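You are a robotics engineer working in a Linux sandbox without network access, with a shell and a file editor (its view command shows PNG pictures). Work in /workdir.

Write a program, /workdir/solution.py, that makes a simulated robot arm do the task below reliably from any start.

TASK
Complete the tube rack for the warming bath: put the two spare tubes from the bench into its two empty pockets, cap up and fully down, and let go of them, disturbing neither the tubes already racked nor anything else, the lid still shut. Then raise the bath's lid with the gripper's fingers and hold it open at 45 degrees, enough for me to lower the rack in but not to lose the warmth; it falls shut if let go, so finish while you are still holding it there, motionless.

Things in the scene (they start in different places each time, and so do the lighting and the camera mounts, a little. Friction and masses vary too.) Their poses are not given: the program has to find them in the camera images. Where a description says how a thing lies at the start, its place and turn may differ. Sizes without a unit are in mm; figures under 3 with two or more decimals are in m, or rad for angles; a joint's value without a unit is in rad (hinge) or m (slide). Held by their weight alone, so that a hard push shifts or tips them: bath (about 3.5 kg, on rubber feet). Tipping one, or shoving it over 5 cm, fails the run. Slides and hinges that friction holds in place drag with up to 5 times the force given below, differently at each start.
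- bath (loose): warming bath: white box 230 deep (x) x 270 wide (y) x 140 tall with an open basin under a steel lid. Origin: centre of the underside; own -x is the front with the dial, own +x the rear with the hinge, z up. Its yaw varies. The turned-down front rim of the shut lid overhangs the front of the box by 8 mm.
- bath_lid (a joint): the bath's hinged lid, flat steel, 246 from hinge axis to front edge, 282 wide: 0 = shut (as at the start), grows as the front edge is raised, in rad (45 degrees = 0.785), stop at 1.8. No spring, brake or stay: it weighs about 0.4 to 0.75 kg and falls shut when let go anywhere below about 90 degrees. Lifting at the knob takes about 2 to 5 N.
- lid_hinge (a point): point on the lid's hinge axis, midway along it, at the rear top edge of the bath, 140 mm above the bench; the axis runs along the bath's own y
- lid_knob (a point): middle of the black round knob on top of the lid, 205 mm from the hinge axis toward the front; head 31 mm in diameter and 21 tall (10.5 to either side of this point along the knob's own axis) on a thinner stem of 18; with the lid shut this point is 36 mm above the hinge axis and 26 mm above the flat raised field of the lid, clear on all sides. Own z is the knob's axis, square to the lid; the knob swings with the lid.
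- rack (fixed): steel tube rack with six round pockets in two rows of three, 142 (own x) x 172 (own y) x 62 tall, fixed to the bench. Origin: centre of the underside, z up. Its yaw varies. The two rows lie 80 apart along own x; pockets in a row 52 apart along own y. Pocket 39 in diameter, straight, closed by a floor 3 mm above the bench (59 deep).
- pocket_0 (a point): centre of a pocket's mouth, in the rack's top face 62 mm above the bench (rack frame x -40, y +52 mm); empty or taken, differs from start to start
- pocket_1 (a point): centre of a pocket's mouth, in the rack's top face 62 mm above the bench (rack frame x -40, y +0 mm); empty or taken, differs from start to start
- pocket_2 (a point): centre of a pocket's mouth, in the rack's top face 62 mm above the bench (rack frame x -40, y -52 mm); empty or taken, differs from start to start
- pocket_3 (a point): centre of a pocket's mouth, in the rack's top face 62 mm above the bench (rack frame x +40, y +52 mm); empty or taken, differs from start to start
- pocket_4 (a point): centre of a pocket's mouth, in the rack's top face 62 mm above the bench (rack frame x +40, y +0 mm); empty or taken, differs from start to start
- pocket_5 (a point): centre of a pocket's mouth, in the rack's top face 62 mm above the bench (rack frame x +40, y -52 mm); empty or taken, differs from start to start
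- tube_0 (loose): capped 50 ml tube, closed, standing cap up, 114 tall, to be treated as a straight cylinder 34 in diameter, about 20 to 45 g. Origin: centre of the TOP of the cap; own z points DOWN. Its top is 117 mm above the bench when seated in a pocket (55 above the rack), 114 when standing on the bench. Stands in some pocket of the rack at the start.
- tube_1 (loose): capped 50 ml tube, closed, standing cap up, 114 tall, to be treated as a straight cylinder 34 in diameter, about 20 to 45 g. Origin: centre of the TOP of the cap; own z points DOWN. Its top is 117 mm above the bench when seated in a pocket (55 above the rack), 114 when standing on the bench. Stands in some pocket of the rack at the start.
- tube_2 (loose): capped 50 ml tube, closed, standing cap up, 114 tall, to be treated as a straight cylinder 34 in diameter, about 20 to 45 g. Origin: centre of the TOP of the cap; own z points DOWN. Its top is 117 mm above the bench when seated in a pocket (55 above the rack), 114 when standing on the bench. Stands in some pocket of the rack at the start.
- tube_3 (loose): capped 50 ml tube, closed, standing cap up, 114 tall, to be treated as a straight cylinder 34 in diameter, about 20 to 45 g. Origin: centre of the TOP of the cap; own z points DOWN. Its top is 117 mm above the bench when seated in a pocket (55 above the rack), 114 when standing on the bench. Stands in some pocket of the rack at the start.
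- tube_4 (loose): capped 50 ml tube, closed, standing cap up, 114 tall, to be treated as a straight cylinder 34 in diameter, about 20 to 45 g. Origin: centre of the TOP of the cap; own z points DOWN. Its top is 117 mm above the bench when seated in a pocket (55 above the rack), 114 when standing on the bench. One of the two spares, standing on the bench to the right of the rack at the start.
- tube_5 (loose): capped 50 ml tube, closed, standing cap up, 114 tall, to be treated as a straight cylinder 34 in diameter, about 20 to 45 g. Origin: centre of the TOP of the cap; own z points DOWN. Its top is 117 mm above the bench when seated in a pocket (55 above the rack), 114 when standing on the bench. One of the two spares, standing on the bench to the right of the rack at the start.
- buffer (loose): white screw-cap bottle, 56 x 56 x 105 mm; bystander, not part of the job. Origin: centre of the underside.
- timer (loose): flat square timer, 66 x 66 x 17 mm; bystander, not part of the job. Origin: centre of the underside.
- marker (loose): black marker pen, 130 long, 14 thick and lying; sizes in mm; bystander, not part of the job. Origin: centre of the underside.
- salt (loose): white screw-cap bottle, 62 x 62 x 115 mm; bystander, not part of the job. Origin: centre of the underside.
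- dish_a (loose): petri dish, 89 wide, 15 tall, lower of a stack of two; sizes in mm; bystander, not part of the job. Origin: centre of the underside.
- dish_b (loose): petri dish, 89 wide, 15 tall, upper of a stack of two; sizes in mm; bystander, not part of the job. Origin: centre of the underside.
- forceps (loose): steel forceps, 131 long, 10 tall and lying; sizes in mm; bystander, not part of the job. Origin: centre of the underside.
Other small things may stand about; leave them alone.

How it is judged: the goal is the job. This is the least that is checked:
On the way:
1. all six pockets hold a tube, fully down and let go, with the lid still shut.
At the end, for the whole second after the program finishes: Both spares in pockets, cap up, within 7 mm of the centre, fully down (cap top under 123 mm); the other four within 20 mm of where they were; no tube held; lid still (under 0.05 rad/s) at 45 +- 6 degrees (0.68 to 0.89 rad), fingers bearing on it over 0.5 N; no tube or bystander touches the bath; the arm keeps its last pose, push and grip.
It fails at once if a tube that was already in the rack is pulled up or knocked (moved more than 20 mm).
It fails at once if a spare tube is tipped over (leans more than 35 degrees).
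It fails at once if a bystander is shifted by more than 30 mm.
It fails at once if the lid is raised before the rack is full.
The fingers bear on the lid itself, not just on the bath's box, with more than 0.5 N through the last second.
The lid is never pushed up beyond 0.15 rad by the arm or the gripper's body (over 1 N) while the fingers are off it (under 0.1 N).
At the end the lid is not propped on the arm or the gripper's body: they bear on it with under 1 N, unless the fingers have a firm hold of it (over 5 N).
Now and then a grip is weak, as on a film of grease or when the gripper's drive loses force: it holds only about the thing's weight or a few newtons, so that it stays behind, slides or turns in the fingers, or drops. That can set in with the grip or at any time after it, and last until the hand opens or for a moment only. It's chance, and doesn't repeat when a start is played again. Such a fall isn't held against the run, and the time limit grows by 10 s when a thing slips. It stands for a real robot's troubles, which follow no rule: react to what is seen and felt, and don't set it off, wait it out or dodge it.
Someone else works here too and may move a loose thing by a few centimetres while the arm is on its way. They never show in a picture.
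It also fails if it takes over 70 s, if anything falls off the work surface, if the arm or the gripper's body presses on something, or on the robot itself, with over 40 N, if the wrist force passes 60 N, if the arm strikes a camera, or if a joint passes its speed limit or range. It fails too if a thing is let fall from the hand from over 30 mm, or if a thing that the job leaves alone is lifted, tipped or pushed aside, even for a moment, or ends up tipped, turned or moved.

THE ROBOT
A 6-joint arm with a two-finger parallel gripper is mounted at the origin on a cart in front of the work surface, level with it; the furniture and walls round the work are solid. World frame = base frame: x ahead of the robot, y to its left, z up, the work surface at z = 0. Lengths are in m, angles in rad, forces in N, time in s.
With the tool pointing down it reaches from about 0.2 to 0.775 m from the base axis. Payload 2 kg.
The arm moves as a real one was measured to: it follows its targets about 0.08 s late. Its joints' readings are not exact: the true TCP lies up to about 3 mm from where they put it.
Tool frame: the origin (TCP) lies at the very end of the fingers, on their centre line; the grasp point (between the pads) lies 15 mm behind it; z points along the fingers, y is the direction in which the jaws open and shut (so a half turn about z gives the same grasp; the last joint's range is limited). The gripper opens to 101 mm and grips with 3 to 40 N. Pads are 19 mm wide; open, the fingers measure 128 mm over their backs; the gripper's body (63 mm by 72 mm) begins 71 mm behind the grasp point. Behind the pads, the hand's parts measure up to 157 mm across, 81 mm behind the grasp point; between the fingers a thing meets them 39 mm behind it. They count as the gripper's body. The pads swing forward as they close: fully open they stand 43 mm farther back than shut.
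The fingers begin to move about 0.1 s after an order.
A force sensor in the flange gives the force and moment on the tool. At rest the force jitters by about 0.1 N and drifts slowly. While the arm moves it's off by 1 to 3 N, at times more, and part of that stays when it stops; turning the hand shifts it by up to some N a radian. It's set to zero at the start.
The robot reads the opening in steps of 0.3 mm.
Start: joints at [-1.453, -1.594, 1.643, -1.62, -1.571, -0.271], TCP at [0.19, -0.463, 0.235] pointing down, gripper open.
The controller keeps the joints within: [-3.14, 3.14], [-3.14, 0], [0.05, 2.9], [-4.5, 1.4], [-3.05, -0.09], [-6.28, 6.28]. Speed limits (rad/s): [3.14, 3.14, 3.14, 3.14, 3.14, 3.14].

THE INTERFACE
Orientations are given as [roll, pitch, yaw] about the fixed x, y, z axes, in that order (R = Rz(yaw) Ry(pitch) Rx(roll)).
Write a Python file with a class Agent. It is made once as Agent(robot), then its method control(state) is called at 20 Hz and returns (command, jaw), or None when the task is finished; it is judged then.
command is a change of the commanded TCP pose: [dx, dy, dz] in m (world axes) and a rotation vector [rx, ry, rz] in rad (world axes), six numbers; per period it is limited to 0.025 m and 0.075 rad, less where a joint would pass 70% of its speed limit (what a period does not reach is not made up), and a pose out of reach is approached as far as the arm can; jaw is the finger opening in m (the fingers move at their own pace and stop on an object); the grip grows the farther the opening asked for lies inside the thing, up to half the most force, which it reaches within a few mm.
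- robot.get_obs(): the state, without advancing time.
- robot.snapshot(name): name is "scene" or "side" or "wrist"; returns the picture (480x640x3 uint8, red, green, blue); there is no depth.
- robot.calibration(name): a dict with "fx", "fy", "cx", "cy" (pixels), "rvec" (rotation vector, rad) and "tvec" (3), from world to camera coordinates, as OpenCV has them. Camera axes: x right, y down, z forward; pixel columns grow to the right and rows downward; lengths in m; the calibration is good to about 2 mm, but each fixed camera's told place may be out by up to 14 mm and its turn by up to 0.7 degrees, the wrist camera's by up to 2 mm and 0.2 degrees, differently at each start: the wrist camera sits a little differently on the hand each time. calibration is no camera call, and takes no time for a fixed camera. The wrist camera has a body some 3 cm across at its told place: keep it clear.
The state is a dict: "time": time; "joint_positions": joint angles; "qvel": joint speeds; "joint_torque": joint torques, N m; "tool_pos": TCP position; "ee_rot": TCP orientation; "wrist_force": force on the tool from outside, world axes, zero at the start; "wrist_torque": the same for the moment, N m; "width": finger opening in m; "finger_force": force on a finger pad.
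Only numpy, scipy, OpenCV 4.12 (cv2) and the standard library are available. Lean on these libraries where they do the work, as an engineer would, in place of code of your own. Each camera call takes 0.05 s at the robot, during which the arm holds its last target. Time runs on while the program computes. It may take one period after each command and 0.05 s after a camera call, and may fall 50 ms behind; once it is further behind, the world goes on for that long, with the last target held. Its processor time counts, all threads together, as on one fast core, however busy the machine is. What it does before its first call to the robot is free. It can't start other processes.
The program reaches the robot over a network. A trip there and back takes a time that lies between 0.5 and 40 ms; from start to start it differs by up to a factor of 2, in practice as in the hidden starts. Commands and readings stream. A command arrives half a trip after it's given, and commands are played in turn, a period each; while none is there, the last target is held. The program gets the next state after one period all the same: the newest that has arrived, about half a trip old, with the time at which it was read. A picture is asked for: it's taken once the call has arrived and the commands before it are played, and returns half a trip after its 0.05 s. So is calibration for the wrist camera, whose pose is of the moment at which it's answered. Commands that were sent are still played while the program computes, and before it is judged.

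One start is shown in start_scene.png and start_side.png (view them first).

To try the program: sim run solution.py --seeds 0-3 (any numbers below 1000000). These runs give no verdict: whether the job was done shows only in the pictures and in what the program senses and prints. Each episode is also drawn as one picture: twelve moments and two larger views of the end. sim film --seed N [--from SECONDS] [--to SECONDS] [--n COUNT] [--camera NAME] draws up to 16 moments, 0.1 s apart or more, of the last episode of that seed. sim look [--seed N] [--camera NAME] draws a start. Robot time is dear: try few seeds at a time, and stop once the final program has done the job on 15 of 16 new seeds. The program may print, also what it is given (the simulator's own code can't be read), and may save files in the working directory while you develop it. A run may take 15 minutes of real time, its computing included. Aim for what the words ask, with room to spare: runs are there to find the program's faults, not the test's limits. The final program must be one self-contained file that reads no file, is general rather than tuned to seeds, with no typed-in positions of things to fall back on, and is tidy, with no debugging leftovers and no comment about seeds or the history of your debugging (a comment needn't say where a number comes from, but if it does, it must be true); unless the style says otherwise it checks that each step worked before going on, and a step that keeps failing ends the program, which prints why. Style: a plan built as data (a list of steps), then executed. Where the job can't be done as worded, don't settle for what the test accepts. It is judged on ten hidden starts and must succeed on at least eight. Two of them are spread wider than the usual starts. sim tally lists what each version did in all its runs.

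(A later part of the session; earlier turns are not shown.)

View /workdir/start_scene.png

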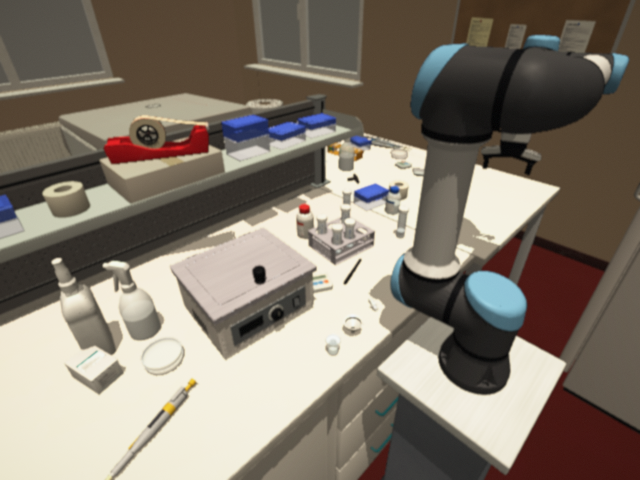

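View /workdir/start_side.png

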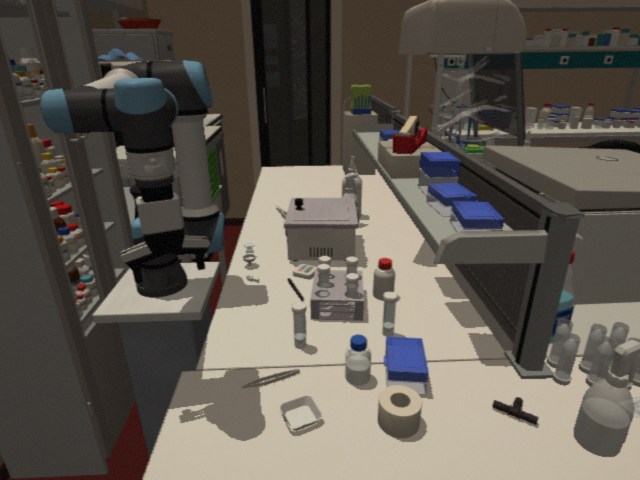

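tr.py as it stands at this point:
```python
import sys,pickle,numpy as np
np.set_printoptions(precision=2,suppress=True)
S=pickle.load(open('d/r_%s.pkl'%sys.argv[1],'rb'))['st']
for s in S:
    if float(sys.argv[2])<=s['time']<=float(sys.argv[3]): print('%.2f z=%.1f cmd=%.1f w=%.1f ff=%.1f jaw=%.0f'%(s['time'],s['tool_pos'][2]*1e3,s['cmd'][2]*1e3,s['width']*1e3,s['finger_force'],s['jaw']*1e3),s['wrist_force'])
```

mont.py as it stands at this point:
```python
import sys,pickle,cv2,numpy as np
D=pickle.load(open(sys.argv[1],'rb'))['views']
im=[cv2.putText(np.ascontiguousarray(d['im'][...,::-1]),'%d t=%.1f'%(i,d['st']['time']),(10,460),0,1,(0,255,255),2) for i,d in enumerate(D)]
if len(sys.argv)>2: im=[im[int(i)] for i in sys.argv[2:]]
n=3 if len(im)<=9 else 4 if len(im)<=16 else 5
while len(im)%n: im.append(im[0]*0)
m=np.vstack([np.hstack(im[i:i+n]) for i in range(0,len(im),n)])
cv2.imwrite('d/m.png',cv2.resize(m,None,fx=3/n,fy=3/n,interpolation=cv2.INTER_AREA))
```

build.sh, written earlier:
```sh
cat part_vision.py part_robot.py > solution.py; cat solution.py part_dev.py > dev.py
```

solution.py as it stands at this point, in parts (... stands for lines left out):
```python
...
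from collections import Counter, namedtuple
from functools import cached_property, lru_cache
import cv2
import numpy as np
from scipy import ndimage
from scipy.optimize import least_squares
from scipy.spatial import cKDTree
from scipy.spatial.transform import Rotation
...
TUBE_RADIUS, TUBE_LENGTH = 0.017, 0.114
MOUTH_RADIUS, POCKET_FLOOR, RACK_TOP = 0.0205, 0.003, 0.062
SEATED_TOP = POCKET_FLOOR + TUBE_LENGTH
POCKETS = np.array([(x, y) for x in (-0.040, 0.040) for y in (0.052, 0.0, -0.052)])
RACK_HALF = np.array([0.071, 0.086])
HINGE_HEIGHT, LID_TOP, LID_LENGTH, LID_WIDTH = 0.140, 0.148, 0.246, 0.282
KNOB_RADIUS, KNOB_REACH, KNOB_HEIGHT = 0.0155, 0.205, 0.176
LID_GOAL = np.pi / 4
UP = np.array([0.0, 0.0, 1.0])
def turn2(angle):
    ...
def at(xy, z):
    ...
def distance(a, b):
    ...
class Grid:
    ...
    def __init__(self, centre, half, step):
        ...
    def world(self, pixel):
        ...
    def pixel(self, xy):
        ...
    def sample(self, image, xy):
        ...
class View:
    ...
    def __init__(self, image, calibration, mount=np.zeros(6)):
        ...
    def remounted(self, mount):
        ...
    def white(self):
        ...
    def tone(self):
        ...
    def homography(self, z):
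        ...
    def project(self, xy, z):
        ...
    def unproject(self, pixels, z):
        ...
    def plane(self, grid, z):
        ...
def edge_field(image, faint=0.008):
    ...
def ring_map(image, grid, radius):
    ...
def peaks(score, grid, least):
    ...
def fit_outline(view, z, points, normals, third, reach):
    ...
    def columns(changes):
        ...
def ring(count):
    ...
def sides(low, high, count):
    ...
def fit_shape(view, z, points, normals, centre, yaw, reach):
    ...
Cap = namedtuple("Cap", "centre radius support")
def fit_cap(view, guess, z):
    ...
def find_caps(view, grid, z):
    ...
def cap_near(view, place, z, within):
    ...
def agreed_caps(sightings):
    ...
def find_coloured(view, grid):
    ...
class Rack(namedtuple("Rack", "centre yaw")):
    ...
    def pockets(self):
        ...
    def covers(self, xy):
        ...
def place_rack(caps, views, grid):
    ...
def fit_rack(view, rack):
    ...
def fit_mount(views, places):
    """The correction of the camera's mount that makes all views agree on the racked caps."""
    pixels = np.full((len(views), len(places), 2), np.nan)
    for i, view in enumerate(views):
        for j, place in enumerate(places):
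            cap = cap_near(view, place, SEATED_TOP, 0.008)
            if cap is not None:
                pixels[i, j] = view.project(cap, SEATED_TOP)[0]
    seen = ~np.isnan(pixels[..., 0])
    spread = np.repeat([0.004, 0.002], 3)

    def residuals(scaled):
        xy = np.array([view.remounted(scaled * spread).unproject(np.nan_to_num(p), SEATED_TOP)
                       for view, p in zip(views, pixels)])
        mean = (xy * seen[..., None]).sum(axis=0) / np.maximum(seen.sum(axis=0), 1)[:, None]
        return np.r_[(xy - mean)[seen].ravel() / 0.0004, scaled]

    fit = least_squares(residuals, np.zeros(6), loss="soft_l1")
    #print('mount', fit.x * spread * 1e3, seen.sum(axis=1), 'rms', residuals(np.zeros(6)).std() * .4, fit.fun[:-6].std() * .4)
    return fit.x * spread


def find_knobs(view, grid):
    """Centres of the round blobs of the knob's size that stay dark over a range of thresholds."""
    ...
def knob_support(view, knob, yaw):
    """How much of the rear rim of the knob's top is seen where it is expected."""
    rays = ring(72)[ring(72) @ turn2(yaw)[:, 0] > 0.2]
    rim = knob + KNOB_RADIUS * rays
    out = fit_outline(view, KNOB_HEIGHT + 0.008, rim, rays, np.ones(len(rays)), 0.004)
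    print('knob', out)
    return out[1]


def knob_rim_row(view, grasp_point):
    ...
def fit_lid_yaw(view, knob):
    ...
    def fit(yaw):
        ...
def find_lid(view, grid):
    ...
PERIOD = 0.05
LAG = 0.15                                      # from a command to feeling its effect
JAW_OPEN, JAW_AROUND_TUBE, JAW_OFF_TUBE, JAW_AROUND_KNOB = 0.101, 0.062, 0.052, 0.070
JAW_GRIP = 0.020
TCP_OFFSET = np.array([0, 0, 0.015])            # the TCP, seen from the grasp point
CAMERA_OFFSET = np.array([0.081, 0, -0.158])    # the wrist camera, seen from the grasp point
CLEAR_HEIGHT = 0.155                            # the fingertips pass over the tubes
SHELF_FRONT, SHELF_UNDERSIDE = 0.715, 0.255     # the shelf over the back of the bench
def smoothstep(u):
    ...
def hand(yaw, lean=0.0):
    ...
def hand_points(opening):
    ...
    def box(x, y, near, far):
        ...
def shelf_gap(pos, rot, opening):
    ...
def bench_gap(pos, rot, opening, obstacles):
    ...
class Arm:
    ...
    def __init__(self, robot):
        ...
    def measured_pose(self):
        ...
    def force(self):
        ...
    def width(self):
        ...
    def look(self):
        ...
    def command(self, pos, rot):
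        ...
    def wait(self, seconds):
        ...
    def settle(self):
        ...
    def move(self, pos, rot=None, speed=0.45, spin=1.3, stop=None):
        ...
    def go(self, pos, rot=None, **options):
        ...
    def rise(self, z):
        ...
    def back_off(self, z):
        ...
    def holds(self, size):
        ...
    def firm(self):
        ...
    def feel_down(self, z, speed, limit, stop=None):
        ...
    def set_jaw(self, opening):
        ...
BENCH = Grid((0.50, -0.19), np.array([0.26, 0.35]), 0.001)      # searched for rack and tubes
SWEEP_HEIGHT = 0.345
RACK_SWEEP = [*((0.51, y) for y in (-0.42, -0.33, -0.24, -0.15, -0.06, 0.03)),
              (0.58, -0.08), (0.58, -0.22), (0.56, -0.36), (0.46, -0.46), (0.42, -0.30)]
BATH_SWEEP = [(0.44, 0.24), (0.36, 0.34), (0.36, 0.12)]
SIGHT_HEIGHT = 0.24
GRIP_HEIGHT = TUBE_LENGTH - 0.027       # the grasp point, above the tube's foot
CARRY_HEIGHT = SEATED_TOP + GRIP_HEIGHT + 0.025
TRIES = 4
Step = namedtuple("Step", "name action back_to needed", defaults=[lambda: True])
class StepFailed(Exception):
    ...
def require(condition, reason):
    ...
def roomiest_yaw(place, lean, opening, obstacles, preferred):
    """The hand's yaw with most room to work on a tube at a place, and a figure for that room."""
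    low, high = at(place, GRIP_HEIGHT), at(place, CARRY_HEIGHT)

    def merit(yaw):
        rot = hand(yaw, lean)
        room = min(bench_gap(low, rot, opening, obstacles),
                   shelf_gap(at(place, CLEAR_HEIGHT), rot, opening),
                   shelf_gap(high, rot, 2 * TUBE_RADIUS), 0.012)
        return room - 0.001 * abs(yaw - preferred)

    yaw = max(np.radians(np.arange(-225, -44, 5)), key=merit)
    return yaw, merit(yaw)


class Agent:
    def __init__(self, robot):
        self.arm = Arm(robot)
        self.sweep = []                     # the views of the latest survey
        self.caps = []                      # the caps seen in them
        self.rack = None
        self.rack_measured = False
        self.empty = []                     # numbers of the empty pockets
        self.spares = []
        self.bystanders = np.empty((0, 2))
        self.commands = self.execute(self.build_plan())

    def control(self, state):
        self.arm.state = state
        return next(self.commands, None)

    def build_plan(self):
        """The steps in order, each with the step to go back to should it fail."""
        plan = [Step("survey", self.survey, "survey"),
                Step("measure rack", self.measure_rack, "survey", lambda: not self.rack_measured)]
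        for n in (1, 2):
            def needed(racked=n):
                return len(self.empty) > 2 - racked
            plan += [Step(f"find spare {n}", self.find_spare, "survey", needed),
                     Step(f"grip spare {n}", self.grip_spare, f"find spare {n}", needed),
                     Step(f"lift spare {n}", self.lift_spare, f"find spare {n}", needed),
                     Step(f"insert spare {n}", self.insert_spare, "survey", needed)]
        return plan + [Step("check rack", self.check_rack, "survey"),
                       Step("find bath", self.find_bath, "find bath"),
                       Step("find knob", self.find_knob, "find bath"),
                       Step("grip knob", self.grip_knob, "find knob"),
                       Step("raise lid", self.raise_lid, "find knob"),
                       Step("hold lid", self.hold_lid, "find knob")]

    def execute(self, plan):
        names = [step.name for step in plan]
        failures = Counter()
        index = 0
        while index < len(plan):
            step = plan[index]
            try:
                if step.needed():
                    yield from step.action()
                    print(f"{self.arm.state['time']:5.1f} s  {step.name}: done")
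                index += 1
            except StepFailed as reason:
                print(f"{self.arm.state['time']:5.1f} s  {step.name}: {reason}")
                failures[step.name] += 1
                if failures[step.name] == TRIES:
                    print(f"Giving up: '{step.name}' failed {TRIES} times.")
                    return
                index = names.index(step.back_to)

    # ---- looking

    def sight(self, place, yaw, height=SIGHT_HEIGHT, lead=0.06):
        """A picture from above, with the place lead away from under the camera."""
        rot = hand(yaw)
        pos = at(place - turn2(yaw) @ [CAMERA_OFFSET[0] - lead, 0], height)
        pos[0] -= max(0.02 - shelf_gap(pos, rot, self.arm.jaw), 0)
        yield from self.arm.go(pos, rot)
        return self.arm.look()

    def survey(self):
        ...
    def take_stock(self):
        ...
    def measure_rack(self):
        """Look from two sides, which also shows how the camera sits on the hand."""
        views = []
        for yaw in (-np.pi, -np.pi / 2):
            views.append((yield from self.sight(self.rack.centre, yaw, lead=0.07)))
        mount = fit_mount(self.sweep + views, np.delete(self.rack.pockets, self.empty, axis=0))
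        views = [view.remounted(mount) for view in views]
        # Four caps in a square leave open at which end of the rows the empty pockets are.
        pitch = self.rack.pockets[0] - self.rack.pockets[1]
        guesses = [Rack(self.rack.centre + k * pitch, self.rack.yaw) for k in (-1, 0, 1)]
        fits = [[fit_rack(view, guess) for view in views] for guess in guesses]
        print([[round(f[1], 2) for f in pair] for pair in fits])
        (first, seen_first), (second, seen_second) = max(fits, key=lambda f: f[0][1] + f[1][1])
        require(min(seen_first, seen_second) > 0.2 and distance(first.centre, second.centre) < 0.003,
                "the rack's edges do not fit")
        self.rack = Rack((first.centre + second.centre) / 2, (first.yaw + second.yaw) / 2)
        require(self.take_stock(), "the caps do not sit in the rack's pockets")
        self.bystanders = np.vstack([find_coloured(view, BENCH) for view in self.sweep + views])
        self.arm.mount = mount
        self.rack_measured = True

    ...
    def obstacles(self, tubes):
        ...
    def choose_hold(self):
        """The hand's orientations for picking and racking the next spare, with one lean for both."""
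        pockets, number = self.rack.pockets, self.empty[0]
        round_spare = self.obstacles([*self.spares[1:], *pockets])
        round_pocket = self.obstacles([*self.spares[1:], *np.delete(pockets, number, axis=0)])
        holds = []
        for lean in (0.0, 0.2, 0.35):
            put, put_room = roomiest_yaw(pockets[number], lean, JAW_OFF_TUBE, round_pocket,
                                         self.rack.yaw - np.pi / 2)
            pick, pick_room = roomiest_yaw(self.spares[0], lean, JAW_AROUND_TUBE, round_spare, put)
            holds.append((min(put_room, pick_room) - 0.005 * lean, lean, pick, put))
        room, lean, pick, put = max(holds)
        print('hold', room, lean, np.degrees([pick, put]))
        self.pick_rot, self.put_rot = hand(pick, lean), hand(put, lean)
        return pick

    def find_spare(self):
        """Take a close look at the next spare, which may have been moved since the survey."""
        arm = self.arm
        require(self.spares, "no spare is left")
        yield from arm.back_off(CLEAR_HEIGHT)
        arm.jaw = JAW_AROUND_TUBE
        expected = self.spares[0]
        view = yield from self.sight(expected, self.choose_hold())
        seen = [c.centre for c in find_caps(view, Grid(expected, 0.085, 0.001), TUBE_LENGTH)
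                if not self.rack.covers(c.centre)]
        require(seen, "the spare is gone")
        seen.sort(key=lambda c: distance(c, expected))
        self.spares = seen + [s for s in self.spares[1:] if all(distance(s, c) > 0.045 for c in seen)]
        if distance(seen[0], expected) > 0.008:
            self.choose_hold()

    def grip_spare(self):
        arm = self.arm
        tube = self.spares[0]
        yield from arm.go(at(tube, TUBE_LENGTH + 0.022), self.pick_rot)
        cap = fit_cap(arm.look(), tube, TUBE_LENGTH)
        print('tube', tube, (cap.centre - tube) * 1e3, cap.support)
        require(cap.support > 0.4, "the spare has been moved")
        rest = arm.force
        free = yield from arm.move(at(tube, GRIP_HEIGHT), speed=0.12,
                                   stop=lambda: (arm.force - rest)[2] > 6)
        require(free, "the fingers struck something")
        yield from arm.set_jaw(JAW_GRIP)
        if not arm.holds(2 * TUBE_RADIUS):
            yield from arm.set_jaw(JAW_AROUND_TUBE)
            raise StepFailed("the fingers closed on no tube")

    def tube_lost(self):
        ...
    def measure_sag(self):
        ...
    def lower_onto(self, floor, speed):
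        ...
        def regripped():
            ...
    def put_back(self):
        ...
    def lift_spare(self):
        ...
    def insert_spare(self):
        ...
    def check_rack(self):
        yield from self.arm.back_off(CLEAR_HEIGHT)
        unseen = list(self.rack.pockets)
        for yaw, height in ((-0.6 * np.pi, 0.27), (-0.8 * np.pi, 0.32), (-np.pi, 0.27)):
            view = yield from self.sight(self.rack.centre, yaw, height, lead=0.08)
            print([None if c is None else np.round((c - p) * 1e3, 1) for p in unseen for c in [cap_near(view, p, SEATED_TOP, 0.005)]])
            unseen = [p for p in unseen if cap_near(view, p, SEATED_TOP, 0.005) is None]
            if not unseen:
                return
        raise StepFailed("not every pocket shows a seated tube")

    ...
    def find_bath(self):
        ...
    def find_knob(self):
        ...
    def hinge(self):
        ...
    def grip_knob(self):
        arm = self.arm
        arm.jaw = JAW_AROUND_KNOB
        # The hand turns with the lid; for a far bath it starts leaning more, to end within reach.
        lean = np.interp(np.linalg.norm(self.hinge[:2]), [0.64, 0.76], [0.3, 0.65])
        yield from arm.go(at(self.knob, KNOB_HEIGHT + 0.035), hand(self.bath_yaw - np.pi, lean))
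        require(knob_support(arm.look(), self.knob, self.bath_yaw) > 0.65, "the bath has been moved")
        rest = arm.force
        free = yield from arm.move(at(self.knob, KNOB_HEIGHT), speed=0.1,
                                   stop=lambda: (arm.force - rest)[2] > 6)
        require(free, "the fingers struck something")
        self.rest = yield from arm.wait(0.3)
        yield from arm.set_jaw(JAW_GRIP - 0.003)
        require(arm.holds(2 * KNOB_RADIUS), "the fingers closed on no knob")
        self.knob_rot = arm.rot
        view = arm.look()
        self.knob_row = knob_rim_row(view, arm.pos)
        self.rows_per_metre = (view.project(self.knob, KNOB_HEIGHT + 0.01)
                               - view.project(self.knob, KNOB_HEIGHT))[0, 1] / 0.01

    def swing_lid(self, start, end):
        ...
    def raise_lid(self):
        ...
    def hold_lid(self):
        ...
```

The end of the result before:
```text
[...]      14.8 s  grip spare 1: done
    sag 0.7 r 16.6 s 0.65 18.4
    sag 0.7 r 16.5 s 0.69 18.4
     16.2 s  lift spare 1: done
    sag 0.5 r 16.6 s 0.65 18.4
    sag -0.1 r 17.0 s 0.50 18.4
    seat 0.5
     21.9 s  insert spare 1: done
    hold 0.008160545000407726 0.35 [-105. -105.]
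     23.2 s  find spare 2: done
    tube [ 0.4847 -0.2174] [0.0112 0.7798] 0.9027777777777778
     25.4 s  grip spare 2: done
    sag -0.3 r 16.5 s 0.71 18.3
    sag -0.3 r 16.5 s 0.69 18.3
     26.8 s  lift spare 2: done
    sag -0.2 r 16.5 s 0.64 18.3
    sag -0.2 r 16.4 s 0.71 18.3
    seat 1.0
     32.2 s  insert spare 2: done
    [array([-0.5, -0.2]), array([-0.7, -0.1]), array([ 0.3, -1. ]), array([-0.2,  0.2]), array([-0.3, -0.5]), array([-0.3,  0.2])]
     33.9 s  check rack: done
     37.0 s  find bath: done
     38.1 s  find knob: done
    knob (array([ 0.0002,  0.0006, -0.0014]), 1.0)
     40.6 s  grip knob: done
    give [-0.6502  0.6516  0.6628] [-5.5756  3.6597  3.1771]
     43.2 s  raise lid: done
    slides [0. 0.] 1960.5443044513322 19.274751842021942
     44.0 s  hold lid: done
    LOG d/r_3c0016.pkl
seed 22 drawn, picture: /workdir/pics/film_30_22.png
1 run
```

```bash
cd /workdir; python3 tr.py 0ec953 13.55 16.3 | cut -c1-70; python3 mont.py d/r_0ec953.pkl 8 9 10 32 33 34; sim film --seed 10 --from 13.6 --to 16.0 --n 12 --camera wrist
```

```text
13.57 z=210.9 cmd=229.0 w=33.2 ff=18.5 jaw=20 [1.03 0.87 0.75]
13.62 z=213.5 cmd=229.0 w=33.2 ff=18.5 jaw=20 [0.26 1.05 0.5 ]
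13.68 z=214.1 cmd=229.0 w=33.8 ff=7.7 jaw=20 [ 0.05  0.94 -0.4 ]
13.72 z=214.1 cmd=224.0 w=33.8 ff=2.4 jaw=20 [ 0.34  0.85 -0.51]
13.97 z=214.0 cmd=219.0 w=32.9 ff=26.9 jaw=20 [ 0.52  1.03 -0.25]
14.03 z=212.7 cmd=214.0 w=32.9 ff=26.9 jaw=20 [0.5  0.82 0.27]
14.07 z=208.9 cmd=209.0 w=32.9 ff=26.9 jaw=20 [-0.24  0.24  0.15]
14.12 z=204.1 cmd=204.0 w=32.9 ff=26.9 jaw=20 [0.33 0.63 0.39]
14.18 z=199.0 cmd=199.0 w=32.9 ff=26.9 jaw=20 [0.63 0.24 0.21]
14.22 z=194.0 cmd=194.0 w=32.9 ff=26.9 jaw=20 [ 1.02  0.42 -0.16]
14.28 z=189.0 cmd=189.0 w=32.9 ff=26.9 jaw=20 [0.4  1.78 0.17]
14.32 z=184.0 cmd=184.0 w=32.9 ff=26.9 jaw=20 [0.48 1.59 0.12]
14.38 z=179.0 cmd=179.0 w=32.9 ff=26.9 jaw=20 [-0.06  0.94  0.07]
14.43 z=174.0 cmd=174.0 w=32.9 ff=26.9 jaw=20 [-0.16  1.01 -0.47]
14.47 z=169.0 cmd=169.0 w=32.9 ff=26.9 jaw=20 [ 1.41  0.6  -0.31]
14.53 z=164.0 cmd=164.0 w=32.9 ff=26.9 jaw=20 [0.2  0.84 0.1 ]
14.57 z=159.0 cmd=159.0 w=32.9 ff=26.9 jaw=20 [ 0.69  0.95 -0.14]
14.62 z=154.0 cmd=154.0 w=32.9 ff=26.9 jaw=20 [ 0.85  1.73 -0.99]
14.68 z=149.0 cmd=149.0 w=32.9 ff=26.9 jaw=20 [ 0.58  1.38 -0.52]
14.72 z=144.0 cmd=144.0 w=32.9 ff=26.9 jaw=20 [0.42 1.04 0.26]
14.78 z=139.0 cmd=139.0 w=32.9 ff=26.9 jaw=20 [ 0.3  1.8 -1. ]
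14.82 z=134.0 cmd=134.0 w=32.9 ff=26.9 jaw=20 [ 0.53  1.43 -1.22]
14.88 z=129.0 cmd=129.0 w=32.9 ff=26.9 jaw=20 [0.85 0.57 0.01]
14.93 z=124.0 cmd=124.0 w=32.9 ff=26.9 jaw=20 [ 0.03  1.27 -0.6 ]
14.97 z=118.9 cmd=119.0 w=32.9 ff=26.9 jaw=20 [ 1.04  0.76 -0.13]
15.03 z=114.0 cmd=114.0 w=32.9 ff=26.9 jaw=20 [ 1.05  1.26 -0.51]
15.07 z=109.0 cmd=109.0 w=32.9 ff=26.9 jaw=20 [1.05 0.67 1.22]
15.12 z=104.0 cmd=104.0 w=32.9 ff=26.9 jaw=20 [ 1.15  0.18 -0.43]
15.18 z=99.0 cmd=99.0 w=32.9 ff=26.9 jaw=20 [0.48 0.76 0.24]
15.22 z=94.0 cmd=98.0 w=32.9 ff=26.9 jaw=20 [0.28 1.11 0.15]
15.28 z=89.0 cmd=98.0 w=32.9 ff=26.9 jaw=20 [ 0.3   1.29 -0.52]
15.32 z=85.1 cmd=98.0 w=32.9 ff=26.9 jaw=20 [ 0.09  0.8  -1.76]
15.38 z=83.3 cmd=98.0 w=32.9 ff=26.9 jaw=20 [ 0.03  0.94 -0.54]
15.43 z=82.9 cmd=98.0 w=32.9 ff=26.9 jaw=20 [ 0.46  0.89 -0.6 ]
15.47 z=82.9 cmd=97.5 w=32.9 ff=26.9 jaw=20 [ 0.76  0.74 -0.59]
15.53 z=82.9 cmd=97.0 w=32.9 ff=26.9 jaw=20 [ 0.63  0.7  -0.23]
15.57 z=82.8 cmd=96.5 w=32.9 ff=26.9 jaw=20 [ 0.58  0.74 -0.34]
15.62 z=82.4 cmd=96.0 w=32.9 ff=26.9 jaw=20 [ 0.54  0.91 -0.45]
15.68 z=82.0 cmd=95.5 w=32.9 ff=26.9 jaw=20 [ 0.62  0.63 -0.26]
15.72 z=81.4 cmd=95.0 w=32.9 ff=26.9 jaw=20 [ 0.34  0.86 -0.07]
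15.78 z=81.0 cmd=94.5 w=32.9 ff=26.9 jaw=20 [ 0.59  0.82 -0.34]
15.82 z=80.4 cmd=94.0 w=32.9 ff=26.9 jaw=20 [ 1.02  0.73 -0.2 ]
15.88 z=79.9 cmd=93.5 w=32.9 ff=26.9 jaw=20 [ 0.98  0.49 -0.34]
15.93 z=79.4 cmd=93.0 w=32.9 ff=26.9 jaw=20 [ 0.63  0.39 -0.11]
15.97 z=78.9 cmd=92.5 w=32.9 ff=26.9 jaw=20 [0.02 0.53 0.26]
16.02 z=78.4 cmd=92.0 w=32.9 ff=26.9 jaw=20 [0.48 0.42 0.25]
16.07 z=78.2 cmd=93.5 w=32.9 ff=28.1 jaw=20 [-2.    2.55 11.39]
16.12 z=78.1 cmd=93.5 w=32.9 ff=28.7 jaw=62 [-4.04  4.17 17.99]
16.18 z=78.2 cmd=93.5 w=32.9 ff=27.3 jaw=62 [-0.44  1.29  2.63]
16.23 z=78.4 cmd=93.5 w=32.9 ff=27.0 jaw=62 [0.26 0.66 0.  ]
16.27 z=78.5 cmd=93.5 w=35.2 ff=0.0 jaw=62 [0.26 0.84 0.19]
picture: /workdir/pics/part_0_10.png
```

```bash
cd /workdir; python3 - <<'E'
import re
s=open('part_job.py').read()
s=s.replace('''        view = yield from self.sight(expected, self.choose_hold())
        seen = [c.centre for c in find_caps(view, Grid(expected, 0.085, 0.001), TUBE_LENGTH)
                if not self.rack.covers(c.centre)]
        require(seen,''','''        yaw = self.choose_hold()
        for height, lead in ((SIGHT_HEIGHT, 0.06), (0.30, 0.10)):
            view = yield from self.sight(expected, yaw, height, lead)
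            seen = [c.centre for c in find_caps(view, Grid(expected, 0.085, 0.001), TUBE_LENGTH)
                    if not self.rack.covers(c.centre)]
            if seen:
                break
        require(seen,''')
s=s.replace("cap.support > 0.4,","cap.support > 0.35,").replace("height, lead=0.08)","height, lead=0.1)")
s=s.replace("sight(self, place, yaw, height=SIGHT_HEIGHT, lead=0.06)","sight(self, place, yaw, height, lead)").replace("self.rack.centre, yaw, lead=0.07","self.rack.centre, yaw, SIGHT_HEIGHT, lead=0.07")
s='\n'.join(l for l in s.split('\n') if not re.match(r'''\s*print\((?!f")''',l))
s=s.replace("        room, lean, pick, put = max(holds)","        _, lean, pick, put = max(holds)")
s=s.replace('''        """The hand's orientations for picking and racking the next spare, with one lean for both."""''','''        """Set the hand's orientations for picking and racking, with one lean; returns the pick's yaw."""''')
s=s.replace('''        self.bystanders = np.empty((0, 2))
''','''        self.bystanders = np.empty((0, 2))
        self.pick_rot = self.put_rot = None
        self.knob = self.bath_yaw = None
        self.knob_rot = self.unloaded = None            # orientation and wrist force on gripping it
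        self.knob_row = self.rows_per_metre = None      # its rim in the picture, to see it slide
''').replace("self.rest","self.unloaded")
s=s.replace('''        rest = arm.force
        free = yield from arm.move(at(tube, GRIP_HEIGHT), speed=0.12,
                                   stop=lambda: (arm.force - rest)[2] > 6)
        require(free, "the fingers struck something")
''','''        yield from self.reach_round(at(tube, GRIP_HEIGHT))
''').replace('''        rest = arm.force
        free = yield from arm.move(at(self.knob, KNOB_HEIGHT), speed=0.1,
                                   stop=lambda: (arm.force - rest)[2] > 6)
        require(free, "the fingers struck something")
''','''        yield from self.reach_round(at(self.knob, KNOB_HEIGHT))
''').replace('''    # ---- looking
''','''    def reach_round(self, pos):
        """Bring the open fingers down on either side of a thing."""
        rest = self.arm.force[2]
        free = yield from self.arm.move(pos, speed=0.11, stop=lambda: self.arm.force[2] - rest > 6)
        require(free, "the fingers struck something")

    # ---- looking
''')
open('part_job.py','w').write(s)
s=open('part_vision.py').read()
s=re.sub(r"    #print\('mount'.*\n","",s)
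s=s.replace('''    out = fit_outline(view, KNOB_HEIGHT + 0.008, rim, rays, np.ones(len(rays)), 0.004)
    print('knob', out)
    return out[1]''','''    return fit_outline(view, KNOB_HEIGHT + 0.008, rim, rays, np.ones(len(rays)), 0.004)[1]''')
s=s.replace('''    fit = least_squares(residuals, np.zeros(6), loss="soft_l1")
    return fit.x * spread''','''    return least_squares(residuals, np.zeros(6), loss="soft_l1").x * spread''')
open('part_vision.py','w').write(s)
E
sh build.sh; cat solution.py | sed -n '1,60p;330,900p'; grep -n print solution.py; awk 'length>104' solution.py
```

```text
"""Put the two spare tubes into the rack, then hold the bath's lid open at 45 degrees.

Everything is measured with the wrist camera: a picture is warped onto the level plane
in which a feature is known to lie (caps, pocket mouths, knob, lid) and the feature's
known outline is fitted there.  The job is a list of steps, see Agent.build_plan.
"""
from collections import Counter, namedtuple
from functools import cached_property, lru_cache

import cv2
import numpy as np
from scipy import ndimage
from scipy.optimize import least_squares
from scipy.spatial import cKDTree
from scipy.spatial.transform import Rotation

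cv2.setNumThreads(1)

# Sizes of the things (m, rad).
TUBE_RADIUS, TUBE_LENGTH = 0.017, 0.114
MOUTH_RADIUS, POCKET_FLOOR, RACK_TOP = 0.0205, 0.003, 0.062
SEATED_TOP = POCKET_FLOOR + TUBE_LENGTH
POCKETS = np.array([(x, y) for x in (-0.040, 0.040) for y in (0.052, 0.0, -0.052)])
RACK_HALF = np.array([0.071, 0.086])
HINGE_HEIGHT, LID_TOP, LID_LENGTH, LID_WIDTH = 0.140, 0.148, 0.246, 0.282
KNOB_RADIUS, KNOB_REACH, KNOB_HEIGHT = 0.0155, 0.205, 0.176
LID_GOAL = np.pi / 4

UP = np.array([0.0, 0.0, 1.0])


def turn2(angle):
    """Rotation matrix in the plane."""
    c, s = np.cos(angle), np.sin(angle)
    return np.array([[c, -s], [s, c]])


def at(xy, z):
    return np.array([xy[0], xy[1], z])


def distance(a, b):
    return float(np.linalg.norm(np.subtract(a, b)))


# ---------------------------------------------------------------- vision

class Grid:
    """A patch of a level plane as pixels: columns run along x, rows along y."""

    def __init__(self, centre, half, step):
        self.step = step
        self.corner = np.asarray(centre, float) - half
        self.size = tuple(int(n) for n in np.round(2 * np.broadcast_to(half, 2) / step) + 1)

    def world(self, pixel):
        return self.corner + self.step * np.asarray(pixel, float)

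    def pixel(self, xy):
        return (np.asarray(xy) - self.corner) / self.step
    strip = view.tone[row - 60:row + 90, column - 6:column + 7].mean(axis=(1, 2))
    return row - 60 + int(np.gradient(ndimage.gaussian_filter1d(strip, 1.5)).argmax())


def fit_lid_yaw(view, knob):
    """Direction from the knob to the hinge, from the lid's outline, and how well that fits."""
    grid = Grid(knob, 0.26, 0.001)
    cos, sin = edge_field(view.plane(grid, LID_TOP))
    front, side = KNOB_REACH - LID_LENGTH, LID_WIDTH / 2
    along, across = np.linspace(front, KNOB_REACH, 60), np.linspace(-side, side, 120)
    edges = [(np.c_[np.full(120, front), across], np.array([1.0, 0.0])),
             (np.c_[along, np.full(60, side)], np.array([0.0, 1.0])),
             (np.c_[along, np.full(60, -side)], np.array([0.0, 1.0]))]
    slack = np.linspace(-0.005, 0.005, 11)[:, None, None]

    def fit(yaw):
        total = 0.0
        for points, normal in edges:
            xy = knob + (points + slack * normal) @ turn2(yaw).T
            twice = 2 * (yaw + np.arctan2(normal[1], normal[0]))
            match = grid.sample(cos, xy) * np.cos(twice) + grid.sample(sin, xy) * np.sin(twice)
            total += match.mean(axis=1).max()
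        return total / len(edges)

    yaw = max(np.radians(np.arange(-90, 90, 1.5)), key=fit)
    yaw = max(yaw + np.radians(np.arange(-1.5, 1.6, 0.1)), key=fit)
    return yaw, fit(yaw)


def find_lid(view, grid):
    """The knob's place and the bath's yaw, or None if no shut lid is in the picture."""
    fits = [(knob, *fit_lid_yaw(view, knob)) for knob in find_knobs(view, grid)]
    knob, yaw, score = max(fits, key=lambda fit: fit[2], default=(None, None, 0))
    return (knob, yaw) if score > 0.35 else None


# ---------------------------------------------------------------- motion

PERIOD = 0.05
LAG = 0.15                                      # from a command to feeling its effect
JAW_OPEN, JAW_AROUND_TUBE, JAW_OFF_TUBE, JAW_AROUND_KNOB = 0.101, 0.062, 0.052, 0.070
JAW_GRIP = 0.020
TCP_OFFSET = np.array([0, 0, 0.015])            # the TCP, seen from the grasp point
CAMERA_OFFSET = np.array([0.081, 0, -0.158])    # the wrist camera, seen from the grasp point
CLEAR_HEIGHT = 0.155                            # the fingertips pass over the tubes
SHELF_FRONT, SHELF_UNDERSIDE = 0.715, 0.255     # the shelf over the back of the bench


def smoothstep(u):
    return u * u * (3 - 2 * u)


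def hand(yaw, lean=0.0):
    """Fingers down, the camera on the side given by yaw, the body leaning toward that side."""
    return Rotation.from_euler("xyz", [np.pi, lean, yaw])


@lru_cache
def hand_points(opening):
    """Points on the outside of the fingers, knuckles, body, wrist and camera, in tool axes."""
    def box(x, y, near, far):
        return [(i * x, j * y, -z) for i in (-1, 0, 1) for j in (-1, -0.5, 0, 0.5, 1)
                for z in np.linspace(near, far, 5)]
    return np.vstack([box(0.0105, opening / 2 + 0.014, -0.015, 0.020),
                      box(0.016, opening / 2 + 0.026, 0.030, 0.090),
                      box(0.032, 0.036, 0.071, 0.218),
                      *(np.c_[0.045 * ring(12), np.full(12, -z)] for z in (0.22, 0.32)),
                      CAMERA_OFFSET + box(0.018, 0.018, -0.018, 0.018)])


def shelf_gap(pos, rot, opening):
    """How far the parts of the hand that are as high as the shelf stay in front of it."""
    points = pos + rot.apply(hand_points(opening))
    return SHELF_FRONT - points[points[:, 2] > SHELF_UNDERSIDE, 0].max()


def bench_gap(pos, rot, opening, obstacles):
    """How far the low parts of the hand stay from the obstacles, given as a k-d tree."""
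    points = pos + rot.apply(hand_points(opening))
    return obstacles.query(points[points[:, 2] < SEATED_TOP + 0.004, :2])[0].min()


class Arm:
    """Moves the grasp point.  Motions are generators that yield one command per period."""

    def __init__(self, robot):
        self.robot = robot
        self.state = robot.get_obs()
        self.jaw = JAW_OPEN
        self.mount = np.zeros(6)
        self.pos, self.rot = self.measured_pose()

    def measured_pose(self):
        rot = Rotation.from_euler("xyz", self.state["ee_rot"])
        return self.state["tool_pos"] - rot.apply(TCP_OFFSET), rot

    @property
    def force(self):
        return np.array(self.state["wrist_force"])

    @property
    def width(self):
        return self.state["width"]

    def look(self):
        return View(self.robot.snapshot("wrist"), self.robot.calibration("wrist"), self.mount)

    def command(self, pos, rot):
        shift = pos + rot.apply(TCP_OFFSET) - self.pos - self.rot.apply(TCP_OFFSET)
        change = np.r_[shift, (rot * self.rot.inv()).as_rotvec()]
        self.pos, self.rot = np.array(pos), rot
        return change, self.jaw

    def wait(self, seconds):
        """Hold still; returns the mean wrist force."""
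        forces = []
        for _ in range(round(seconds / PERIOD)):
            yield np.zeros(6), self.jaw
            forces.append(self.force)
        return np.mean(forces, axis=0)

    def settle(self):
        """Wait for the arm to stop, and make up for any command that it fell short of."""
        yield from self.wait(0.15)
        for _ in range(10):
            if np.abs(self.state["qvel"]).max() < 0.01:
                break
            yield from self.wait(PERIOD)
        pos, rot = self.measured_pose()
        if distance(pos, self.pos) > 0.003 or (rot * self.rot.inv()).magnitude() > 0.02:
            goal = self.pos, self.rot
            self.pos, self.rot = pos, rot
            yield from self.move(*goal, speed=0.15, spin=0.6)
            yield from self.wait(0.25)

    def move(self, pos, rot=None, speed=0.45, spin=1.3, stop=None):
        """Go straight to a pose, starting and ending smoothly; False if stop() cut it short."""
        start, start_rot = self.pos, self.rot
        travel = pos - start
        turn = np.zeros(3) if rot is None else (rot * start_rot.inv()).as_rotvec()
        length = np.linalg.norm(travel)
        seconds = max(1.5 * length / speed, 1.5 * np.linalg.norm(turn) / spin,
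                      np.sqrt(6 * length / 2.0), PERIOD)
        for u in np.linspace(0, 1, int(np.ceil(seconds / PERIOD)) + 1)[1:]:
            if stop and stop():
                return False
            s = smoothstep(u)
            yield self.command(start + s * travel, Rotation.from_rotvec(s * turn) * start_rot)
        return True

    def go(self, pos, rot=None, **options):
        """Move, then come to rest."""
        arrived = yield from self.move(pos, rot, **options)
        yield from self.settle()
        return arrived

    def rise(self, z):
        if self.pos[2] < z:
            yield from self.move(at(self.pos, z))

    def back_off(self, z):
        """Rise to height z, drawing back from under the shelf as far as the open hand needs."""
        if self.pos[2] < CLEAR_HEIGHT:
            yield from self.move(at(self.pos, CLEAR_HEIGHT), speed=0.25)
        if self.pos[0] > SHELF_FRONT - 0.11:
            yield from self.move(np.r_[SHELF_FRONT - 0.11, self.pos[1:]])
        self.jaw = JAW_OPEN
        yield from self.rise(z)

    def holds(self, size):
        return abs(self.width - size) < 0.004

    @property
    def firm(self):
        return self.state["finger_force"] > 10.0

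    def feel_down(self, z, speed, limit, stop=None):
        """Sink steadily to height z; False on meeting a force of limit, or if stop() cut it short."""
        rest = self.force[2]
        while self.pos[2] > z:
            yield self.command(at(self.pos, max(self.pos[2] - speed * PERIOD, z)), self.rot)
            if self.force[2] - rest > limit or (stop and stop()):
                yield self.command(at(self.pos, self.pos[2] + speed * LAG), self.rot)
                return False
        return True

    def set_jaw(self, opening):
        """Order an opening and wait until the fingers have stopped."""
        self.jaw = opening
        yield from self.wait(0.2)
        for _ in range(40):
            before = self.width
            yield from self.wait(0.1)
            if abs(self.width - before) < 0.0005:
                break


# ---------------------------------------------------------------- the job

BENCH = Grid((0.50, -0.19), np.array([0.26, 0.35]), 0.001)      # searched for rack and tubes
SWEEP_HEIGHT = 0.345
RACK_SWEEP = [*((0.51, y) for y in (-0.42, -0.33, -0.24, -0.15, -0.06, 0.03)),
              (0.58, -0.08), (0.58, -0.22), (0.56, -0.36), (0.46, -0.46), (0.42, -0.30)]
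BATH_SWEEP = [(0.44, 0.24), (0.36, 0.34), (0.36, 0.12)]
SIGHT_HEIGHT = 0.24
GRIP_HEIGHT = TUBE_LENGTH - 0.027       # the grasp point, above the tube's foot
CARRY_HEIGHT = SEATED_TOP + GRIP_HEIGHT + 0.025
TRIES = 4

Step = namedtuple("Step", "name action back_to needed", defaults=[lambda: True])


class StepFailed(Exception):
    pass


def require(condition, reason):
    if not condition:
        raise StepFailed(reason)


def roomiest_yaw(place, lean, opening, obstacles, preferred):
    """The hand's yaw with most room to work on a tube at a place, and a figure for that room."""
    low, high = at(place, GRIP_HEIGHT), at(place, CARRY_HEIGHT)

    def merit(yaw):
        rot = hand(yaw, lean)
        room = min(bench_gap(low, rot, opening, obstacles),
                   shelf_gap(at(place, CLEAR_HEIGHT), rot, opening),
                   shelf_gap(high, rot, 2 * TUBE_RADIUS), 0.012)
        return room - 0.001 * abs(yaw - preferred)

    yaw = max(np.radians(np.arange(-225, -44, 5)), key=merit)
    return yaw, merit(yaw)


class Agent:
    def __init__(self, robot):
        self.arm = Arm(robot)
        self.sweep = []                     # the views of the latest survey
        self.caps = []                      # the caps seen in them
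        self.rack = None
        self.rack_measured = False
        self.empty = []                     # numbers of the empty pockets
        self.spares = []
        self.bystanders = np.empty((0, 2))
        self.pick_rot = self.put_rot = None
        self.knob = self.bath_yaw = None
        self.knob_rot = self.unloaded = None            # orientation and wrist force on gripping it
        self.knob_row = self.rows_per_metre = None      # its rim in the picture, to see it slide
        self.commands = self.execute(self.build_plan())

    def control(self, state):
        self.arm.state = state
        return next(self.commands, None)

    def build_plan(self):
        """The steps in order, each with the step to go back to should it fail."""
        plan = [Step("survey", self.survey, "survey"),
                Step("measure rack", self.measure_rack, "survey", lambda: not self.rack_measured)]
        for n in (1, 2):
            def needed(racked=n):
                return len(self.empty) > 2 - racked
            plan += [Step(f"find spare {n}", self.find_spare, "survey", needed),
                     Step(f"grip spare {n}", self.grip_spare, f"find spare {n}", needed),
                     Step(f"lift spare {n}", self.lift_spare, f"find spare {n}", needed),
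                     Step(f"insert spare {n}", self.insert_spare, "survey", needed)]
        return plan + [Step("check rack", self.check_rack, "survey"),
                       Step("find bath", self.find_bath, "find bath"),
                       Step("find knob", self.find_knob, "find bath"),
                       Step("grip knob", self.grip_knob, "find knob"),
                       Step("raise lid", self.raise_lid, "find knob"),
                       Step("hold lid", self.hold_lid, "find knob")]

    def execute(self, plan):
        names = [step.name for step in plan]
        failures = Counter()
        index = 0
        while index < len(plan):
            step = plan[index]
            try:
                if step.needed():
                    yield from step.action()
                    print(f"{self.arm.state['time']:5.1f} s  {step.name}: done")
                index += 1
            except StepFailed as reason:
                print(f"{self.arm.state['time']:5.1f} s  {step.name}: {reason}")
                failures[step.name] += 1
                if failures[step.name] == TRIES:
                    print(f"Giving up: '{step.name}' failed {TRIES} times.")
                    return
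                index = names.index(step.back_to)

    def reach_round(self, pos):
        """Bring the open fingers down on either side of a thing."""
        rest = self.arm.force[2]
        free = yield from self.arm.move(pos, speed=0.11, stop=lambda: self.arm.force[2] - rest > 6)
        require(free, "the fingers struck something")

    # ---- looking

    def sight(self, place, yaw, height, lead):
        """A picture from above, with the place lead away from under the camera."""
        rot = hand(yaw)
        pos = at(place - turn2(yaw) @ [CAMERA_OFFSET[0] - lead, 0], height)
        pos[0] -= max(0.02 - shelf_gap(pos, rot, self.arm.jaw), 0)
        yield from self.arm.go(pos, rot)
        return self.arm.look()

    def survey(self):
        """Sweep over the bench until all six tubes are accounted for."""
        arm = self.arm
        yield from arm.back_off(SIGHT_HEIGHT)
        self.sweep, sightings = [], []
        for spot in RACK_SWEEP:
            yield from arm.go(at(spot, SWEEP_HEIGHT), hand(-np.pi / 2))
            view = arm.look()
            self.sweep.append(view)
            sightings.append([c.centre for c in find_caps(view, BENCH, (TUBE_LENGTH + SEATED_TOP) / 2)])
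            self.caps = agreed_caps(sightings)
            if len(self.caps) >= len(POCKETS):
                if not self.rack_measured:
                    self.rack = place_rack(self.caps, self.sweep, BENCH)
                if self.take_stock():
                    return
        raise StepFailed("the six tubes are not all to be seen upright")

    def take_stock(self):
        """Sort the caps into racked ones and spares; True if that adds up."""
        self.empty = [i for i, pocket in enumerate(self.rack.pockets)
                      if all(distance(pocket, c) > 0.008 for c in self.caps)]
        self.spares = [c for c in self.caps if not self.rack.covers(c)]
        return len(self.empty) <= min(len(self.spares), 2)

    def measure_rack(self):
        """Look from two sides, which also shows how the camera sits on the hand."""
        views = []
        for yaw in (-np.pi, -np.pi / 2):
            views.append((yield from self.sight(self.rack.centre, yaw, SIGHT_HEIGHT, lead=0.07)))
        mount = fit_mount(self.sweep + views, np.delete(self.rack.pockets, self.empty, axis=0))
        views = [view.remounted(mount) for view in views]
        # Four caps in a square leave open at which end of the rows the empty pockets are.
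        pitch = self.rack.pockets[0] - self.rack.pockets[1]
        guesses = [Rack(self.rack.centre + k * pitch, self.rack.yaw) for k in (-1, 0, 1)]
        fits = [[fit_rack(view, guess) for view in views] for guess in guesses]
        (first, seen_first), (second, seen_second) = max(fits, key=lambda f: f[0][1] + f[1][1])
        require(min(seen_first, seen_second) > 0.2 and distance(first.centre, second.centre) < 0.003,
                "the rack's edges do not fit")
        self.rack = Rack((first.centre + second.centre) / 2, (first.yaw + second.yaw) / 2)
        require(self.take_stock(), "the caps do not sit in the rack's pockets")
        self.bystanders = np.vstack([find_coloured(view, BENCH) for view in self.sweep + views])
        self.arm.mount = mount
        self.rack_measured = True

    # ---- the tubes

    def obstacles(self, tubes):
        rims = np.reshape(tubes, (-1, 1, 2)) + TUBE_RADIUS * ring(16)
        return cKDTree(np.vstack([self.bystanders, rims.reshape(-1, 2)]))

    def choose_hold(self):
        """Set the hand's orientations for picking and racking, with one lean; returns the pick's yaw."""
        pockets, number = self.rack.pockets, self.empty[0]
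        round_spare = self.obstacles([*self.spares[1:], *pockets])
        round_pocket = self.obstacles([*self.spares[1:], *np.delete(pockets, number, axis=0)])
        holds = []
        for lean in (0.0, 0.2, 0.35):
            put, put_room = roomiest_yaw(pockets[number], lean, JAW_OFF_TUBE, round_pocket,
                                         self.rack.yaw - np.pi / 2)
            pick, pick_room = roomiest_yaw(self.spares[0], lean, JAW_AROUND_TUBE, round_spare, put)
            holds.append((min(put_room, pick_room) - 0.005 * lean, lean, pick, put))
        _, lean, pick, put = max(holds)
        self.pick_rot, self.put_rot = hand(pick, lean), hand(put, lean)
        return pick

    def find_spare(self):
        """Take a close look at the next spare, which may have been moved since the survey."""
        arm = self.arm
        require(self.spares, "no spare is left")
        yield from arm.back_off(CLEAR_HEIGHT)
        arm.jaw = JAW_AROUND_TUBE
        expected = self.spares[0]
        yaw = self.choose_hold()
        for height, lead in ((SIGHT_HEIGHT, 0.06), (0.30, 0.10)):
            view = yield from self.sight(expected, yaw, height, lead)
            seen = [c.centre for c in find_caps(view, Grid(expected, 0.085, 0.001), TUBE_LENGTH)
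                    if not self.rack.covers(c.centre)]
            if seen:
                break
        require(seen, "the spare is gone")
        seen.sort(key=lambda c: distance(c, expected))
        self.spares = seen + [s for s in self.spares[1:] if all(distance(s, c) > 0.045 for c in seen)]
        if distance(seen[0], expected) > 0.008:
            self.choose_hold()

    def grip_spare(self):
        arm = self.arm
        tube = self.spares[0]
        yield from arm.go(at(tube, TUBE_LENGTH + 0.022), self.pick_rot)
        cap = fit_cap(arm.look(), tube, TUBE_LENGTH)
        require(cap.support > 0.35, "the spare has been moved")
        yield from self.reach_round(at(tube, GRIP_HEIGHT))
        yield from arm.set_jaw(JAW_GRIP)
        if not arm.holds(2 * TUBE_RADIUS):
            yield from arm.set_jaw(JAW_AROUND_TUBE)
            raise StepFailed("the fingers closed on no tube")

    def tube_lost(self):
        return not self.arm.holds(2 * TUBE_RADIUS)

    def measure_sag(self):
        """How far the tube has slid down in the fingers, from where its cap is seen."""
        arm = self.arm
        require(not self.tube_lost(), "the tube fell out of the fingers")
        view = arm.look()
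        top = arm.pos[2] + TUBE_LENGTH - GRIP_HEIGHT
        fits = []
        for z in top - np.arange(0, 0.044, 0.004):
            fits.append((fit_cap(view, arm.pos[:2], z), z))
            if fits[0][0].support > 0.6:
                break
        cap, z = max(fits, key=lambda fit: fit[0].support)
        ray = cap.centre - view.eye[:2]
        share = (arm.pos[:2] - view.eye[:2]) @ ray / (ray @ ray)
        sag = top - view.eye[2] - share * (z - view.eye[2])
        return max(sag, 0.0)

    def lower_onto(self, floor, speed):
        """Lower the held tube until it stands on a floor, allowing for any slide on the way."""
        arm = self.arm
        faltered = False

        def regripped():
            nonlocal faltered
            faltered = faltered or not arm.firm
            return self.tube_lost() or (faltered and arm.firm)

        for _ in range(TRIES):
            faltered = False
            standing = floor + GRIP_HEIGHT + self.measure_sag()
            clear = yield from arm.feel_down(standing + 0.005, speed, 6.0, regripped)
            yield from arm.settle()
            if clear and not regripped():
                break
        yield from arm.feel_down(standing - 0.005, 0.01, 3.0, self.tube_lost)

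    def put_back(self):
        """Stand the tube where it was picked up and let go of it."""
        arm = self.arm
        if distance(arm.pos[:2], self.spares[0]) > 0.001:
            yield from arm.move(at(arm.pos, CARRY_HEIGHT), speed=0.25)
            yield from arm.go(at(self.spares[0], CARRY_HEIGHT), self.pick_rot, speed=0.3)
        yield from self.lower_onto(0.0, 0.1)
        yield from arm.set_jaw(JAW_AROUND_TUBE)

    def lift_spare(self):
        arm = self.arm
        for height in (GRIP_HEIGHT + 0.014, CARRY_HEIGHT):
            arrived = False
            while not arrived:
                arrived = yield from arm.go(at(arm.pos, height), speed=0.3, stop=lambda: not arm.firm)
                if self.measure_sag() > 0.008 or not arm.firm:
                    yield from self.put_back()
                    raise StepFailed("the tube slips in the fingers")

    def insert_spare(self):
        arm = self.arm
        pocket = self.rack.pockets[self.empty[0]]
        yield from arm.go(at(pocket, CARRY_HEIGHT), self.put_rot, speed=0.3, stop=self.tube_lost)
        above = RACK_TOP + GRIP_HEIGHT + self.measure_sag() + 0.005
        yield from arm.go(at(pocket, above), speed=0.2, stop=self.tube_lost)
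        for offset in [np.zeros(2), *(0.003 * ring(6))]:
            require(not self.tube_lost(), "the tube fell out of the fingers")
            yield from arm.move(at(pocket + offset, above))
            if (yield from arm.feel_down(above - 0.011, 0.015, 3.0, self.tube_lost)):
                break
            yield from arm.go(at(arm.pos, above))
        else:
            yield from self.put_back()
            raise StepFailed("the tube does not go in")
        yield from arm.settle()
        yield from self.lower_onto(POCKET_FLOOR, 0.06)
        yield from arm.set_jaw(JAW_OFF_TUBE)
        self.empty.pop(0)
        self.spares.pop(0)

    def check_rack(self):
        yield from self.arm.back_off(CLEAR_HEIGHT)
        unseen = list(self.rack.pockets)
        for yaw, height in ((-0.6 * np.pi, 0.27), (-0.8 * np.pi, 0.32), (-np.pi, 0.27)):
            view = yield from self.sight(self.rack.centre, yaw, height, lead=0.1)
            unseen = [p for p in unseen if cap_near(view, p, SEATED_TOP, 0.005) is None]
            if not unseen:
                return
        raise StepFailed("not every pocket shows a seated tube")

    # ---- the lid

    def find_bath(self):
        arm = self.arm
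        yield from arm.back_off(SIGHT_HEIGHT)
        for spot in BATH_SWEEP:
            yield from arm.go(at(spot, SWEEP_HEIGHT + 0.05), hand(-np.pi))
            lid = find_lid(arm.look(), Grid(spot, 0.3, 0.001))
            if lid:
                self.knob, self.bath_yaw = lid
                return
        raise StepFailed("the lid's knob is not to be seen")

    def find_knob(self):
        yield from self.arm.back_off(SIGHT_HEIGHT)
        view = yield from self.sight(self.knob, self.bath_yaw - np.pi, 0.29, lead=0.04)
        lid = find_lid(view, Grid(self.knob, 0.09, 0.0005))
        require(lid, "the knob is gone")
        self.knob, self.bath_yaw = lid

    @property
    def hinge(self):
        return at(self.knob + turn2(self.bath_yaw) @ [KNOB_REACH, 0], HINGE_HEIGHT)

    def grip_knob(self):
        arm = self.arm
        arm.jaw = JAW_AROUND_KNOB
        # The hand turns with the lid; for a far bath it starts leaning more, to end within reach.
        lean = np.interp(np.linalg.norm(self.hinge[:2]), [0.64, 0.76], [0.3, 0.65])
        yield from arm.go(at(self.knob, KNOB_HEIGHT + 0.035), hand(self.bath_yaw - np.pi, lean))
        require(knob_support(arm.look(), self.knob, self.bath_yaw) > 0.65, "the bath has been moved")
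        yield from self.reach_round(at(self.knob, KNOB_HEIGHT))
        self.unloaded = yield from arm.wait(0.3)
        yield from arm.set_jaw(JAW_GRIP - 0.003)
        require(arm.holds(2 * KNOB_RADIUS), "the fingers closed on no knob")
        self.knob_rot = arm.rot
        view = arm.look()
        self.knob_row = knob_rim_row(view, arm.pos)
        self.rows_per_metre = (view.project(self.knob, KNOB_HEIGHT + 0.01)
                               - view.project(self.knob, KNOB_HEIGHT))[0, 1] / 0.01

    def swing_lid(self, start, end):
        """Carry the knob round the hinge, yielding to any pull that does not turn the lid."""
        arm = self.arm
        axis = at(turn2(self.bath_yaw)[:, 1], 0)
        hinge = self.hinge
        shut = at(self.knob, KNOB_HEIGHT) - hinge
        give = arm.pos - hinge - Rotation.from_rotvec(axis * start).apply(shut)
        for u in np.linspace(0, 1, 51)[1:]:
            swing = Rotation.from_rotvec(axis * (start + (end - start) * smoothstep(u)))
            lever = swing.apply(shut)
            tangent = np.cross(axis, lever) / np.linalg.norm(lever)
            strain = arm.force - self.unloaded
            strain -= tangent * (strain @ tangent)
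            excess = strain * max(1 - 5.0 / max(np.linalg.norm(strain), 1e-6), 0)
            give += np.clip(2e-5 * excess, -0.0004, 0.0004)
            yield arm.command(hinge + lever + give, swing * self.knob_rot)
            require(arm.holds(2 * KNOB_RADIUS), "the knob slipped out of the fingers")

    def raise_lid(self):
        yield from self.swing_lid(0.0, LID_GOAL)

    def hold_lid(self):
        """Make sure that the lid has come all the way and is at rest in a firm grip."""
        arm = self.arm
        slides = []
        for _ in range(2):
            yield from arm.wait(0.35)
            require(arm.holds(2 * KNOB_RADIUS), "the knob slipped out of the fingers")
            slides.append((self.knob_row - knob_rim_row(arm.look(), arm.pos)) / self.rows_per_metre)
        if not arm.firm or abs(slides[1]) > 0.006 or abs(slides[1] - slides[0]) > 0.001:
            yield from self.swing_lid(LID_GOAL, (np.clip(slides[1], 0, 0.025) + 0.002) / KNOB_REACH)
            yield from arm.set_jaw(JAW_AROUND_KNOB)
            raise StepFailed("the knob slips in the fingers")
613:                    print(f"{self.arm.state['time']:5.1f} s  {step.name}: done")
616:                print(f"{self.arm.state['time']:5.1f} s  {step.name}: {reason}")
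619:                    print(f"Giving up: '{step.name}' failed {TRIES} times.")
        cv2.remap(view.tone, view.project(lines + k * sideways, z).reshape(lines.shape).astype(np.float32),
    mouths = np.max([ring_map(view.plane(grid, RACK_TOP), grid, MOUTH_RADIUS) for view in views], axis=0)
        """Set the hand's orientations for picking and racking, with one lean; returns the pick's yaw."""
```

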